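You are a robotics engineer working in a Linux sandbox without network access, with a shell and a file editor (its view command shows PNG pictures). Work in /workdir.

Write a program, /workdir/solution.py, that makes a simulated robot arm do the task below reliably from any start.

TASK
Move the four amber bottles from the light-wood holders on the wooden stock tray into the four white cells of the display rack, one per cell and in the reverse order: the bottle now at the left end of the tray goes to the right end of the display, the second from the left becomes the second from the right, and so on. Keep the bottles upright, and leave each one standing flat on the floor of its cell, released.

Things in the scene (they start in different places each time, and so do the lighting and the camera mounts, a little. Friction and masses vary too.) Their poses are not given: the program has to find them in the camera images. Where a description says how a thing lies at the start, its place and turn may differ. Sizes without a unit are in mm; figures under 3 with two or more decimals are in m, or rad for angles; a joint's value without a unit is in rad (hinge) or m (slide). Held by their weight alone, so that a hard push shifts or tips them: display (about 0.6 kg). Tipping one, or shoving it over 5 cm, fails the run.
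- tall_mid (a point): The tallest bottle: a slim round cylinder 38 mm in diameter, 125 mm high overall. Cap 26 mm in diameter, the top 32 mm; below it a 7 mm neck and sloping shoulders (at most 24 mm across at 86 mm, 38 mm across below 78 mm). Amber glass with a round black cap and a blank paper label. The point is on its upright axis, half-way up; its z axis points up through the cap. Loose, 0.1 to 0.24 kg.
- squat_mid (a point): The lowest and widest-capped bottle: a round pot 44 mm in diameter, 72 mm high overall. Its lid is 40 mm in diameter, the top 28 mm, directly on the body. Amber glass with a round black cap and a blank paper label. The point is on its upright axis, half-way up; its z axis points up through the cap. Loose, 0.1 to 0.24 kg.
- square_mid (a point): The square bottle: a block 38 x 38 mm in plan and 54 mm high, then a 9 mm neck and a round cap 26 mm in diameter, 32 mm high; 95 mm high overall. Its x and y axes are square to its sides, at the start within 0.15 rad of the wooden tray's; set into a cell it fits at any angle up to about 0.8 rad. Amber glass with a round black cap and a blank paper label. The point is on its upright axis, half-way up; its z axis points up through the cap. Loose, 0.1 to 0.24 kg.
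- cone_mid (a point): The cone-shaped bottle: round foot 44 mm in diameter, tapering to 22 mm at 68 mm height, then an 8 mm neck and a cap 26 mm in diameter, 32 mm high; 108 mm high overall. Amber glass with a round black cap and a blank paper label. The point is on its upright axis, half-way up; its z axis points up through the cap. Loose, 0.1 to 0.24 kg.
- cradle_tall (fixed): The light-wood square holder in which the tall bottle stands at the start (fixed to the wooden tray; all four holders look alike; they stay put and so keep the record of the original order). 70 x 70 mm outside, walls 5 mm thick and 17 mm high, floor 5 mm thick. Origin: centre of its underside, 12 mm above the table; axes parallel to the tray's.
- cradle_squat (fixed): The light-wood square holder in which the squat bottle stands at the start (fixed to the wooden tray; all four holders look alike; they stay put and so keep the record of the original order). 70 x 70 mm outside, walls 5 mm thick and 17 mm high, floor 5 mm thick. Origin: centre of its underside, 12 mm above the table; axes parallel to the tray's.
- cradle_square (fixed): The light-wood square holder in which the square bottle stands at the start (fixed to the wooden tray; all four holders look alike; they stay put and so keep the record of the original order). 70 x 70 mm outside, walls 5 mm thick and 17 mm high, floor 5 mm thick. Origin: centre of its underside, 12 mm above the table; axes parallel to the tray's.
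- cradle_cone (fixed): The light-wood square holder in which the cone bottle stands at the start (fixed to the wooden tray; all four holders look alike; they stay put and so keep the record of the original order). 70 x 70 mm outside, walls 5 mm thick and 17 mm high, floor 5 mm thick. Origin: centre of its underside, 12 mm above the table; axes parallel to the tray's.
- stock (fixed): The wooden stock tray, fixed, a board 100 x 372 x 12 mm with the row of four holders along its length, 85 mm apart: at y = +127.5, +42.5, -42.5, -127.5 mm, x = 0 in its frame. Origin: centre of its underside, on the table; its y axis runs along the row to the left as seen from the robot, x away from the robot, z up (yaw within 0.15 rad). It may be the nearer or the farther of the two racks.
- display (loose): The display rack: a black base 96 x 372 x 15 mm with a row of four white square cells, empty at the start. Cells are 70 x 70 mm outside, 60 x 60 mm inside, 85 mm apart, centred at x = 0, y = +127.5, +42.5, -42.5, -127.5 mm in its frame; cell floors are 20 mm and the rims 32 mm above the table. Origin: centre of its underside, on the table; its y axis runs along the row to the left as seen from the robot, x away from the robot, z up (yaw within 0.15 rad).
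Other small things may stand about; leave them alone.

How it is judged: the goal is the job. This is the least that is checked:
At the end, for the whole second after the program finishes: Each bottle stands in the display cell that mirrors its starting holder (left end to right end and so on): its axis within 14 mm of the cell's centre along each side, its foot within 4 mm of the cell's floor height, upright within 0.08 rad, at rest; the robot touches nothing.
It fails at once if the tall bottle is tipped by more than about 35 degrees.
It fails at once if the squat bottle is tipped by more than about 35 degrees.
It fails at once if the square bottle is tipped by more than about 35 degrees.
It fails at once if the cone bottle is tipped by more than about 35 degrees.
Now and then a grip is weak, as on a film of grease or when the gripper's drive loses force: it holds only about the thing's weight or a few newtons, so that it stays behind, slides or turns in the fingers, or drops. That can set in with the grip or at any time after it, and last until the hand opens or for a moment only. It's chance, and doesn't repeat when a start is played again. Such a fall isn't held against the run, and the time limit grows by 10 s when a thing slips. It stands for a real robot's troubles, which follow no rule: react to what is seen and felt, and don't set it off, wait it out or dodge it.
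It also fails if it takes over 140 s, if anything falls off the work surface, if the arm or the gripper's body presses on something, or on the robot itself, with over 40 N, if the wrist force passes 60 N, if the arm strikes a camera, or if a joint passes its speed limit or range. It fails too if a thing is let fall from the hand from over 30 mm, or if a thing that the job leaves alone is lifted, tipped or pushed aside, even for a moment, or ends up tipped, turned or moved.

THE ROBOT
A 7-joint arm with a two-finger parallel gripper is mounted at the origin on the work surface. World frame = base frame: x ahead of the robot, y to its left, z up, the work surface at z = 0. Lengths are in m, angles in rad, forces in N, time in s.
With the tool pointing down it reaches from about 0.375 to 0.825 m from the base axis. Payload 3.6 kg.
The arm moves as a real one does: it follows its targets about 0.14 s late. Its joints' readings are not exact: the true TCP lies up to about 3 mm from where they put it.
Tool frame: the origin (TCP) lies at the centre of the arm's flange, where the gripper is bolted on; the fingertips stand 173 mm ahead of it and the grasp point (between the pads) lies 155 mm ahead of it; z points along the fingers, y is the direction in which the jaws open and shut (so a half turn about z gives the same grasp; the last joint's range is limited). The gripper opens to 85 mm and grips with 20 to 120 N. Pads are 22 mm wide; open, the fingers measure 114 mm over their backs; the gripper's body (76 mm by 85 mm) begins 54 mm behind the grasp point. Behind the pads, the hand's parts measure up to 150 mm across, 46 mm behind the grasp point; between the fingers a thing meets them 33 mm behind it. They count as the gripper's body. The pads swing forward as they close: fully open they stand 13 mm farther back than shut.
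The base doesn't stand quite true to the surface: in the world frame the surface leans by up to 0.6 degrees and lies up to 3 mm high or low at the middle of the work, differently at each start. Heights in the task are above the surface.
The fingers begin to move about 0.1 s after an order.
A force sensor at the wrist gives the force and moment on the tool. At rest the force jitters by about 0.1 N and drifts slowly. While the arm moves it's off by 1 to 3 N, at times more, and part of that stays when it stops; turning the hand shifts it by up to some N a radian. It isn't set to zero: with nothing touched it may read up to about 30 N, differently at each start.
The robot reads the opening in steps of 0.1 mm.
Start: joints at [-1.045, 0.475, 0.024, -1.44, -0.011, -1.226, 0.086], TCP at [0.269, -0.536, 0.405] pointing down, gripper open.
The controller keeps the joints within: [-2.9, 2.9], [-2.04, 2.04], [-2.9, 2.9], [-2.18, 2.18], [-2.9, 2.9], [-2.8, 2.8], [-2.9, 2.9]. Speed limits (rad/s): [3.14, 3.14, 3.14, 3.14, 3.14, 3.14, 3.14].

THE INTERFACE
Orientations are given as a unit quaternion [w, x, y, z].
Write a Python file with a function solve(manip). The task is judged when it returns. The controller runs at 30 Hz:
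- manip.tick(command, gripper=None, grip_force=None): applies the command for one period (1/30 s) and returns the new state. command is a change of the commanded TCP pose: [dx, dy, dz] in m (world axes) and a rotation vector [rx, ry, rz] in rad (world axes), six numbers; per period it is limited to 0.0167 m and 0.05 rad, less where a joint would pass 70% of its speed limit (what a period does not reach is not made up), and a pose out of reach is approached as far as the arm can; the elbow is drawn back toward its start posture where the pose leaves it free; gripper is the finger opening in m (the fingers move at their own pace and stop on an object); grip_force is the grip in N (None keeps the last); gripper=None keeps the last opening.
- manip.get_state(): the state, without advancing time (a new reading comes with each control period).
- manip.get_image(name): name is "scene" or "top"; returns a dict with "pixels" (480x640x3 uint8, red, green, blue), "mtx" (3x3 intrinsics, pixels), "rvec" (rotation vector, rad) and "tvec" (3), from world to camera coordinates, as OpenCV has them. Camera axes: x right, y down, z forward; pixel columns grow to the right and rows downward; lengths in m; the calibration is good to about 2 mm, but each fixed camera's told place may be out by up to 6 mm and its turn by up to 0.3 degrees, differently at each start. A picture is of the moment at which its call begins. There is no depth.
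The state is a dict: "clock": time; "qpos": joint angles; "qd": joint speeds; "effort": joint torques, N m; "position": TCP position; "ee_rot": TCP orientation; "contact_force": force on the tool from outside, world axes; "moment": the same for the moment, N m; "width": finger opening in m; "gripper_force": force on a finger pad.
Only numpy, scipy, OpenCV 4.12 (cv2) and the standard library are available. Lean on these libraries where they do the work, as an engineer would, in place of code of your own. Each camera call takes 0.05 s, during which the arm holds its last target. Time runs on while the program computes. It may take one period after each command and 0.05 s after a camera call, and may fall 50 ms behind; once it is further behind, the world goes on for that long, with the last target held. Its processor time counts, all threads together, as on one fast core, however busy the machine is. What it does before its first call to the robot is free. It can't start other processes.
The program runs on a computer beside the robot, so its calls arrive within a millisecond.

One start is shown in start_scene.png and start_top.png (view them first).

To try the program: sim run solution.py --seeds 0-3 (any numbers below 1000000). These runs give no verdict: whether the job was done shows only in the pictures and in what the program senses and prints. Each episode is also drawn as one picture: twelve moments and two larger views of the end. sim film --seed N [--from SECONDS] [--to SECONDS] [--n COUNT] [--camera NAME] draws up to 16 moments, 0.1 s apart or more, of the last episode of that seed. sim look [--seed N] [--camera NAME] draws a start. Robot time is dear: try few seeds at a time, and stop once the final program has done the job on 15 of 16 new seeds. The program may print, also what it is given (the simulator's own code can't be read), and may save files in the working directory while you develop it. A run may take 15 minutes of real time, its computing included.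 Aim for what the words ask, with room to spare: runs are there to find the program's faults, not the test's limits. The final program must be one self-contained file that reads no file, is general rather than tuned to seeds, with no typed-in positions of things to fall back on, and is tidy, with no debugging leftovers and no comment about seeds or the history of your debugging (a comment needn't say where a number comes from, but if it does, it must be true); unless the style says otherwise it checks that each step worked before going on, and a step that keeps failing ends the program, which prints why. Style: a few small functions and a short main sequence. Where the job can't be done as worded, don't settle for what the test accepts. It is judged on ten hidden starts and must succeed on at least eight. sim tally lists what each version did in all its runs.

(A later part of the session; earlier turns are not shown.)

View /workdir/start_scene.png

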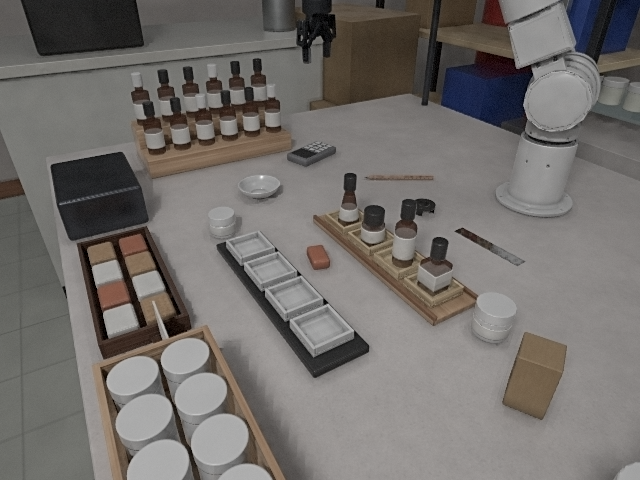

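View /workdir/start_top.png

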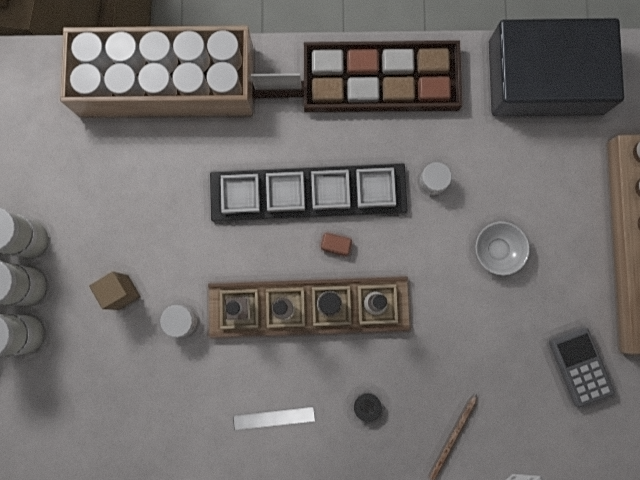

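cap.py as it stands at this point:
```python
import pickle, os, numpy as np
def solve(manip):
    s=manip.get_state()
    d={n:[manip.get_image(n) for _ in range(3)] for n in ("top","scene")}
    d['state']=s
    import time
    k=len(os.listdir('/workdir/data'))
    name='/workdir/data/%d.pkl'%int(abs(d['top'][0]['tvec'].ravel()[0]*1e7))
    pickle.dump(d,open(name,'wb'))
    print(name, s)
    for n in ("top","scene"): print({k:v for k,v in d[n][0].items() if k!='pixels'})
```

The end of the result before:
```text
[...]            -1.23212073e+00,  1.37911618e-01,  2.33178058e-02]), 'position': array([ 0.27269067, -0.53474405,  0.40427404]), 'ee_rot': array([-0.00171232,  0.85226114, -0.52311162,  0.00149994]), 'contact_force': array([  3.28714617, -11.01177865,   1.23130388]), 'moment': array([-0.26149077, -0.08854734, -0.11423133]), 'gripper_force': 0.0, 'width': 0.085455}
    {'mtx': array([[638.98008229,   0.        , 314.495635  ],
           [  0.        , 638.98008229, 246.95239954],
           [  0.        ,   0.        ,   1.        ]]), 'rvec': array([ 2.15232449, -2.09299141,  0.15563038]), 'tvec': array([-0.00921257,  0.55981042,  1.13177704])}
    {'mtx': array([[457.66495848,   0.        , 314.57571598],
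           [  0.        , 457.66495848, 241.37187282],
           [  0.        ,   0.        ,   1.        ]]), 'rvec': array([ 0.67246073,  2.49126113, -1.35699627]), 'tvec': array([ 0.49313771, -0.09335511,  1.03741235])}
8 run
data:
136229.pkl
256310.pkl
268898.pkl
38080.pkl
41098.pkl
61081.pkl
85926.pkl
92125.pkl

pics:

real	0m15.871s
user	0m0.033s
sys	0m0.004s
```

```bash
cd /workdir; i=0; for n in 136229 85926 256310 38080 41098 61081 268898 92125; do mv data/$n.pkl data/s$i.pkl; i=$((i+1)); done; ls run
cat > mont.py <<'E'
import pickle,cv2,numpy as np
for cam in ('top','scene'):
    ims=[pickle.load(open(f'data/s{i}.pkl','rb'))[cam][0]['pixels'][...,::-1] for i in range(8)]
    cv2.imwrite(f'm_{cam}.png',np.vstack([np.hstack(ims[i:i+2]) for i in range(0,8,2)]))
d=pickle.load(open('data/s0.pkl','rb'))
for cam in ('top','scene'):
    R=cv2.Rodrigues(d[cam][0]['rvec'])[0]; print(-R.T@d[cam][0]['tvec'])
    a=[x['pixels'].astype(float) for x in d[cam]]; print((a[0]-a[1]).std())
a=np.mean([x['pixels'] for x in d['top']],0)[140:370,180:440,::-1]
b=np.mean([x['pixels'] for x in d['scene']],0)[155:385,200:490,::-1]
cv2.imwrite('z.png',cv2.resize(np.hstack([a,b]).astype('uint8'),None,fx=3.4,fy=3.4,interpolation=cv2.INTER_CUBIC))
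E
python3 mont.py
```

View /workdir/m_top.png

View /workdir/m_scene.png

View /workdir/z.png

```text
[ 0.38862284 -0.02093318  1.20659432]
3.6633984263638735
[0.88219281 0.57952892 0.53654772]
2.3442793656714924
ls: cannot access 'run': No such file or directory
```

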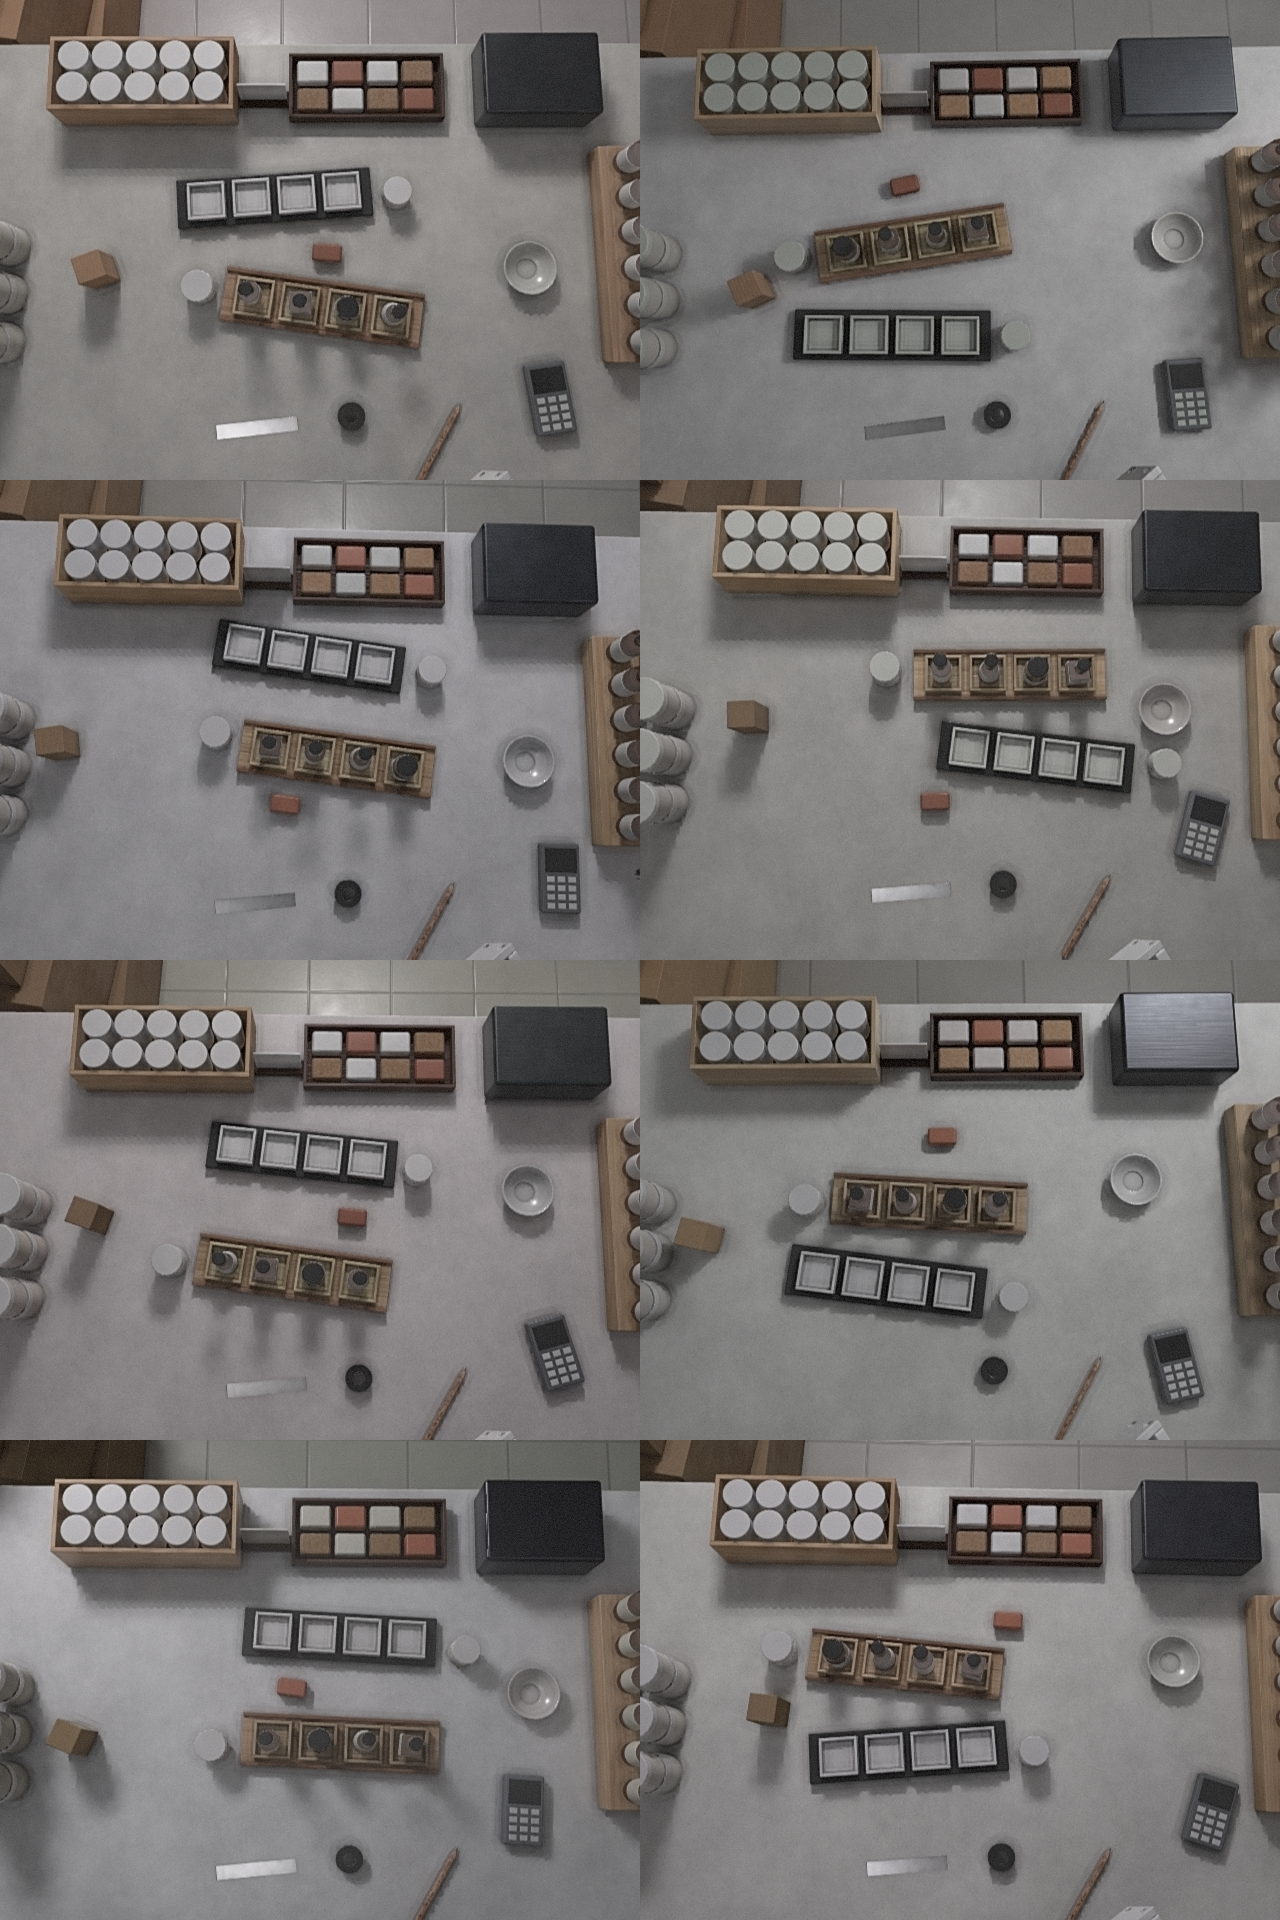

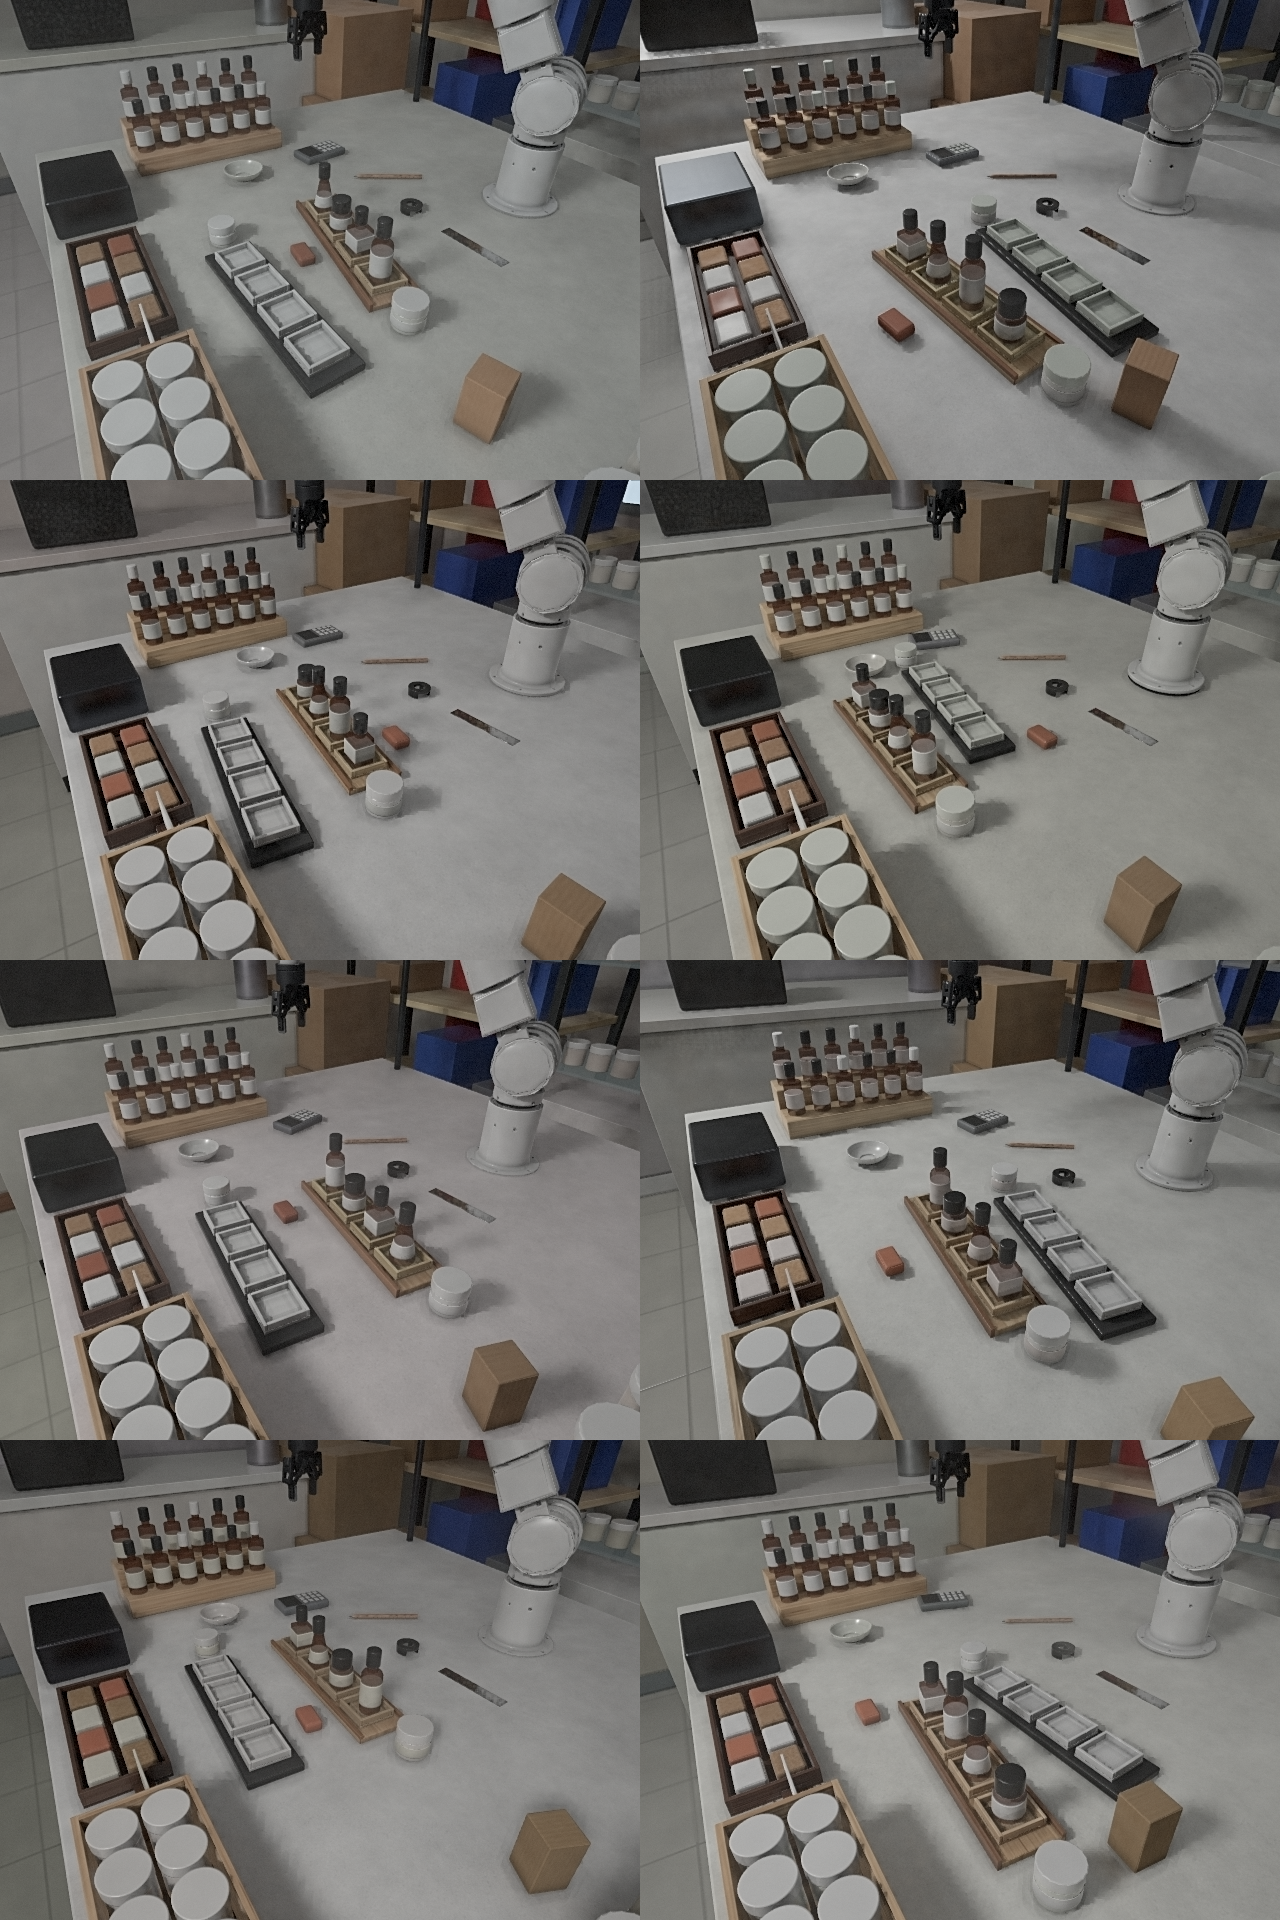

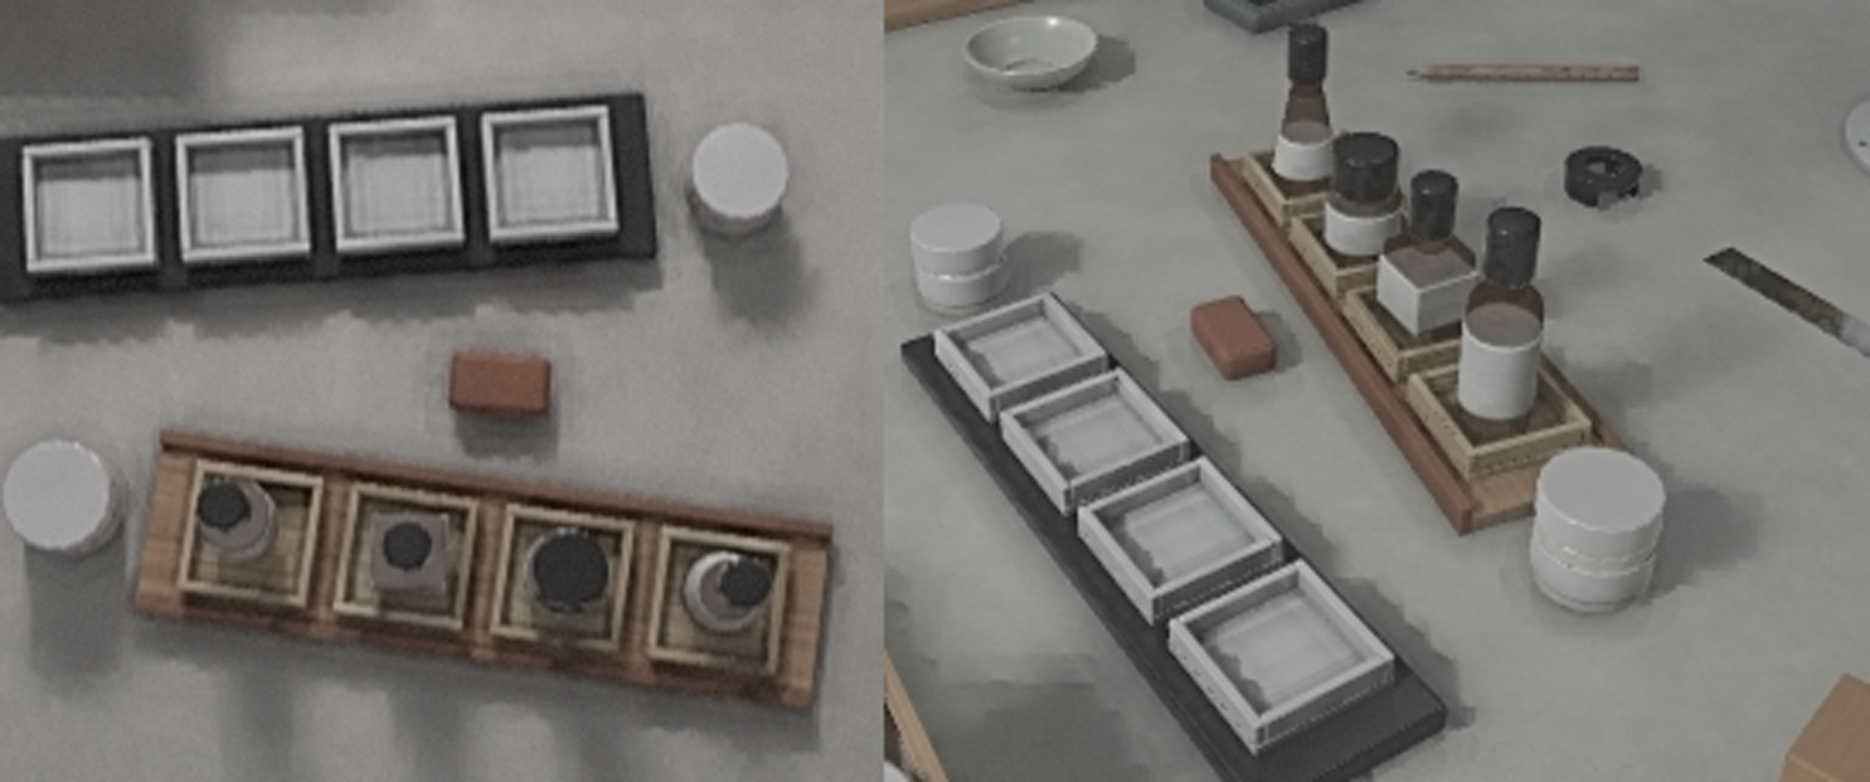

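```bash
cd /workdir; cat > exp.py <<'E'
import pickle, numpy as np
from scipy.spatial.transform import Rotation as Rot
def solve(m):
    s=m.get_state(); log=[]; shots=[]
    st={'p':s['position'].copy(),'R':Rot.from_quat(s['ee_rot'],scalar_first=True)}
    def go(p,R,T,g=None):
        p=np.array(p); dp=p-st['p']; dr=(R*st['R'].inv()).as_rotvec(); n=int(T*30)
        u=np.linspace(0,1,n+1); w=np.diff(u**3*(10-15*u+6*u*u))
        for k in w: log.append(m.tick(np.r_[dp*k,dr*k],gripper=g))
        for k in range(20): log.append(m.tick(np.zeros(6)))
        st['p']=p; st['R']=R
        s=log[-1]; print(round(s['clock'],2),(s['position']-p).round(4),(Rot.from_quat(s['ee_rot'],scalar_first=True)*R.inv()).as_rotvec().round(4),s['qpos'].round(2),s['contact_force'].round(2),s['width'])
    def shot(): shots.append((m.get_state(),m.get_image('top'),m.get_image('scene')))
    D=Rot.from_euler('z',-np.pi/2)*Rot.from_euler('x',np.pi)
    shot()
    def tip(p,R): return np.array(p)-R.apply([0,0,.173])
    R=Rot.from_euler('x',1.05)*D
    go(tip([.5,-.25,.2],R),R,2.5,0.0); shot()
    go(tip([.5,-.25,.2],R),R,.3,0.03); shot()
    go(tip([.55,0,.2],R),R,1.5,0.0); shot()
    go(tip([.5,-.25,.2],D),D,2.5,0.085); shot()
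    go(tip([.55,0,.2],D),D,1.5,0.03); shot()
    go(tip([.55,0,.25],D),D,1.,0.03)
    go(tip([.55,0,.2],D),D,1.,0.03)
    go(tip([.7,0.1,.2],D),D,1.5,0.03); shot()
    go(tip([.4,0.1,.2],D),D,2,0.03); shot()
    pickle.dump((log,shots),open('/workdir/data/exp.pkl','wb'))
E
sim run exp.py --seeds 0
cat > v.py <<'E'
import pickle,cv2,numpy as np
from scipy.spatial.transform import Rotation as Rot
log,shots=pickle.load(open('data/exp.pkl','rb'))
rows=[];z=[]
for s,t,c in shots[1:6]:
    R=Rot.from_quat(s['ee_rot'],scalar_first=True); p=s['position']+R.apply([0,0,.173]); row=[];zz=[]
    for im in (t,c):
        a=im['pixels'][...,::-1].copy(); uv=cv2.projectPoints(p[None],im['rvec'],im['tvec'],im['mtx'],None)[0].ravel()
        b=cv2.resize(cv2.getRectSubPix(a,(91,91),tuple(uv)),None,fx=4,fy=4,interpolation=cv2.INTER_CUBIC); cv2.circle(b,(182,182),2,(0,0,255),-1); zz.append(b)
        row.append(a)
    rows.append(np.hstack(row)); z.append(np.vstack(zz))
cv2.imwrite('a.png',np.vstack([rows[i] for i in (0,3,4)])); cv2.imwrite('z.png',np.hstack(z))
E
python3 v.py
```

View /workdir/a.png

View /workdir/z.png

```text
seed 0: ran (21.9 s)
  peaks (forces smoothed over 0.04 s; joint_speed as a share of its limit): {'wrist_N': 1.65, 'joint_speed': 0.25}
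  printed:
    3.27 [-0.0035 -0.0011  0.002 ] [-0.002   0.0065 -0.0024] [-0.95  0.84  0.35 -1.19  0.55 -1.82  0.9 ] [  8.21   9.71 -16.56] 0.0
    4.33 [-0.0037 -0.0008  0.0023] [-0.0025  0.0066 -0.0021] [-0.97  0.84  0.39 -1.2   0.53 -1.81  0.92] [  7.86   9.72 -16.66] 0.02997
    6.6 [-0.0039 -0.0007  0.0021] [-0.0028  0.0072 -0.0027] [-0.7   0.66  0.42 -1.57  0.73 -1.42  0.98] [  7.94   9.57 -16.63] 0.0
    9.87 [-0.0044 -0.0006  0.0029] [-0.0035  0.0013 -0.0064] [-0.41  0.41  0.03 -1.62 -0.02 -1.11  1.21] [  7.87  10.82 -20.02] 0.08505
    12.13 [-0.0037 -0.001   0.0024] [-0.0029  0.0013 -0.0068] [ 0.04  0.39  0.05 -1.65 -0.03 -1.1   1.68] [  7.95  10.95 -20.06] 0.02997
    13.9 [-0.0039 -0.0008  0.0031] [-0.0026  0.0002 -0.0066] [ 0.06  0.36  0.03 -1.57 -0.01 -1.22  1.67] [  7.63  10.9  -19.77] 0.02997
    15.57 [-0.0039 -0.0008  0.0022] [-0.0027  0.0019 -0.0066] [ 0.08  0.4   0.   -1.64 -0.   -1.1   1.66] [  7.94  10.94 -19.8 ] 0.02997
    17.73 [-0.0037 -0.0007  0.0025] [-0.0026  0.0013 -0.0064] [ 0.16  0.69  0.1  -1.14 -0.07 -1.31  1.83] [  7.81  10.99 -20.13] 0.02997
    20.5 [-0.0042 -0.0011  0.0025] [-0.0026  0.0014 -0.0068] [ 0.41  0.16 -0.06 -1.98  0.01 -1.01  1.93] [  8.2   10.98 -19.89] 0.02997
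seed 0 drawn, picture: /workdir/pics/film_9_0.png
1 run
```

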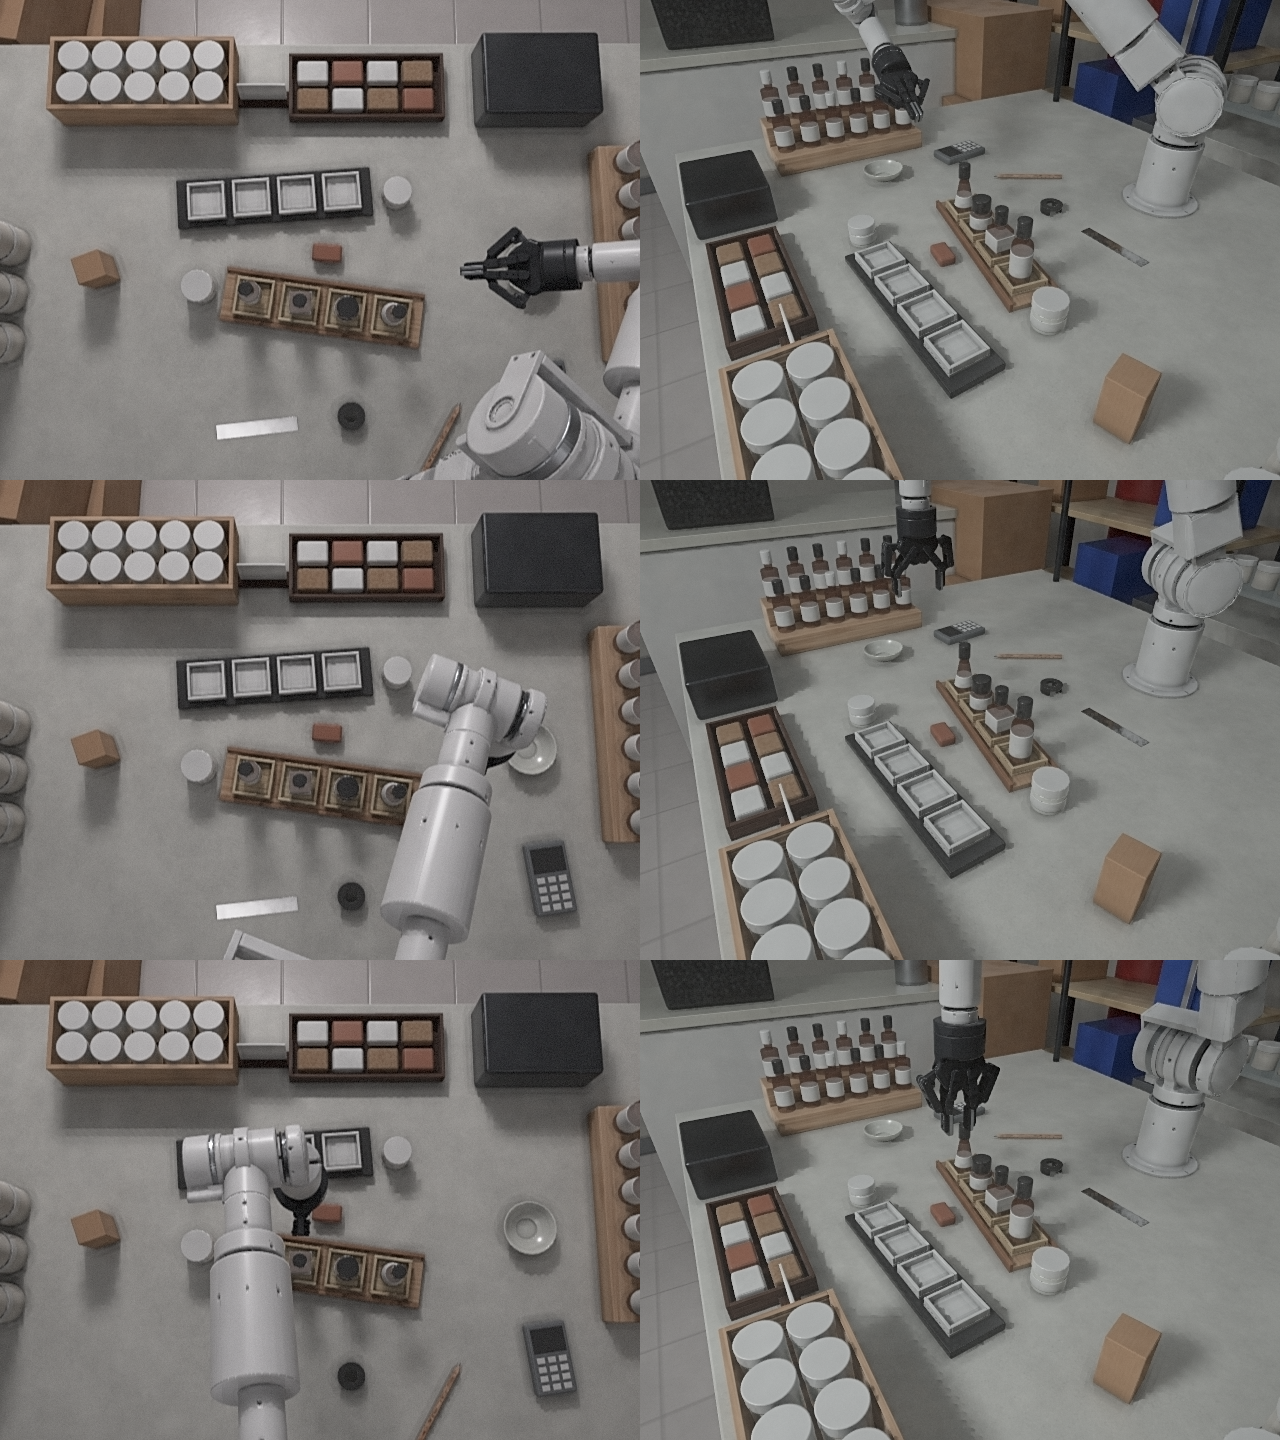

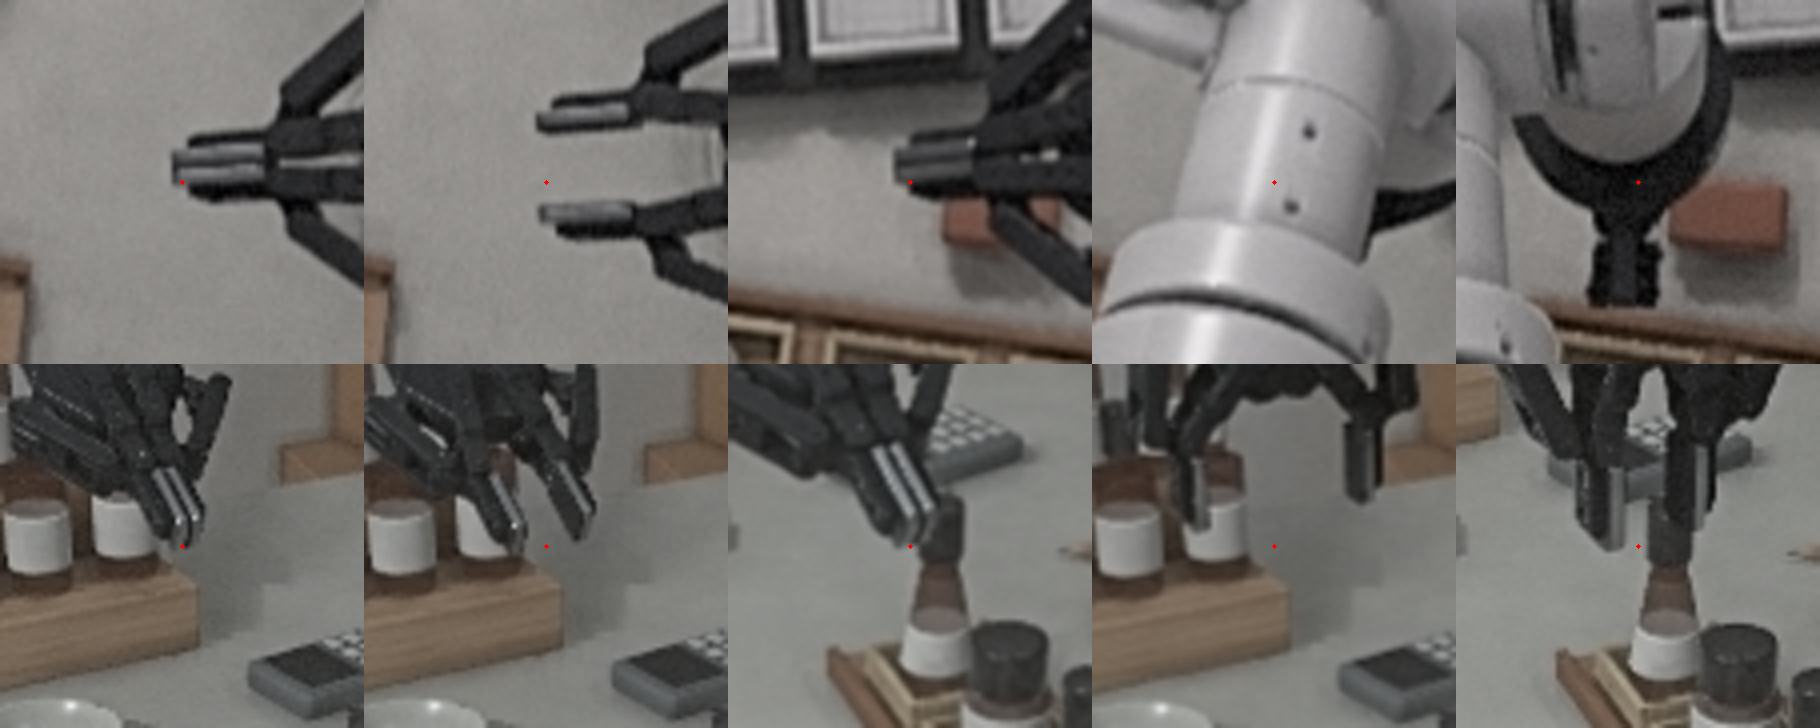

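```bash
cd /workdir; cat > cap.py <<'E'
import pickle, numpy as np
def solve(manip):
    d={n:[manip.get_image(n) for _ in range(3)] for n in ("top","scene")}
    name='/workdir/data/%d.pkl'%int(abs(d['top'][0]['tvec'].ravel()[0]*1e9))
    pickle.dump(d,open(name,'wb')); print(name)
E
i=8; for f in $(sim run cap.py --seeds 8-27 | grep pkl); do mv $f data/s$i.pkl; i=$((i+1)); done
python3 - <<'E'
import pickle,cv2,numpy as np
ims=[pickle.load(open(f'data/s{i}.pkl','rb'))['top'][0]['pixels'][90:420,110:560,::-1] for i in range(8,28)]
cv2.imwrite('a.png',np.vstack([np.hstack(ims[i:i+4]) for i in range(0,20,4)]))
E
```

View /workdir/a.png

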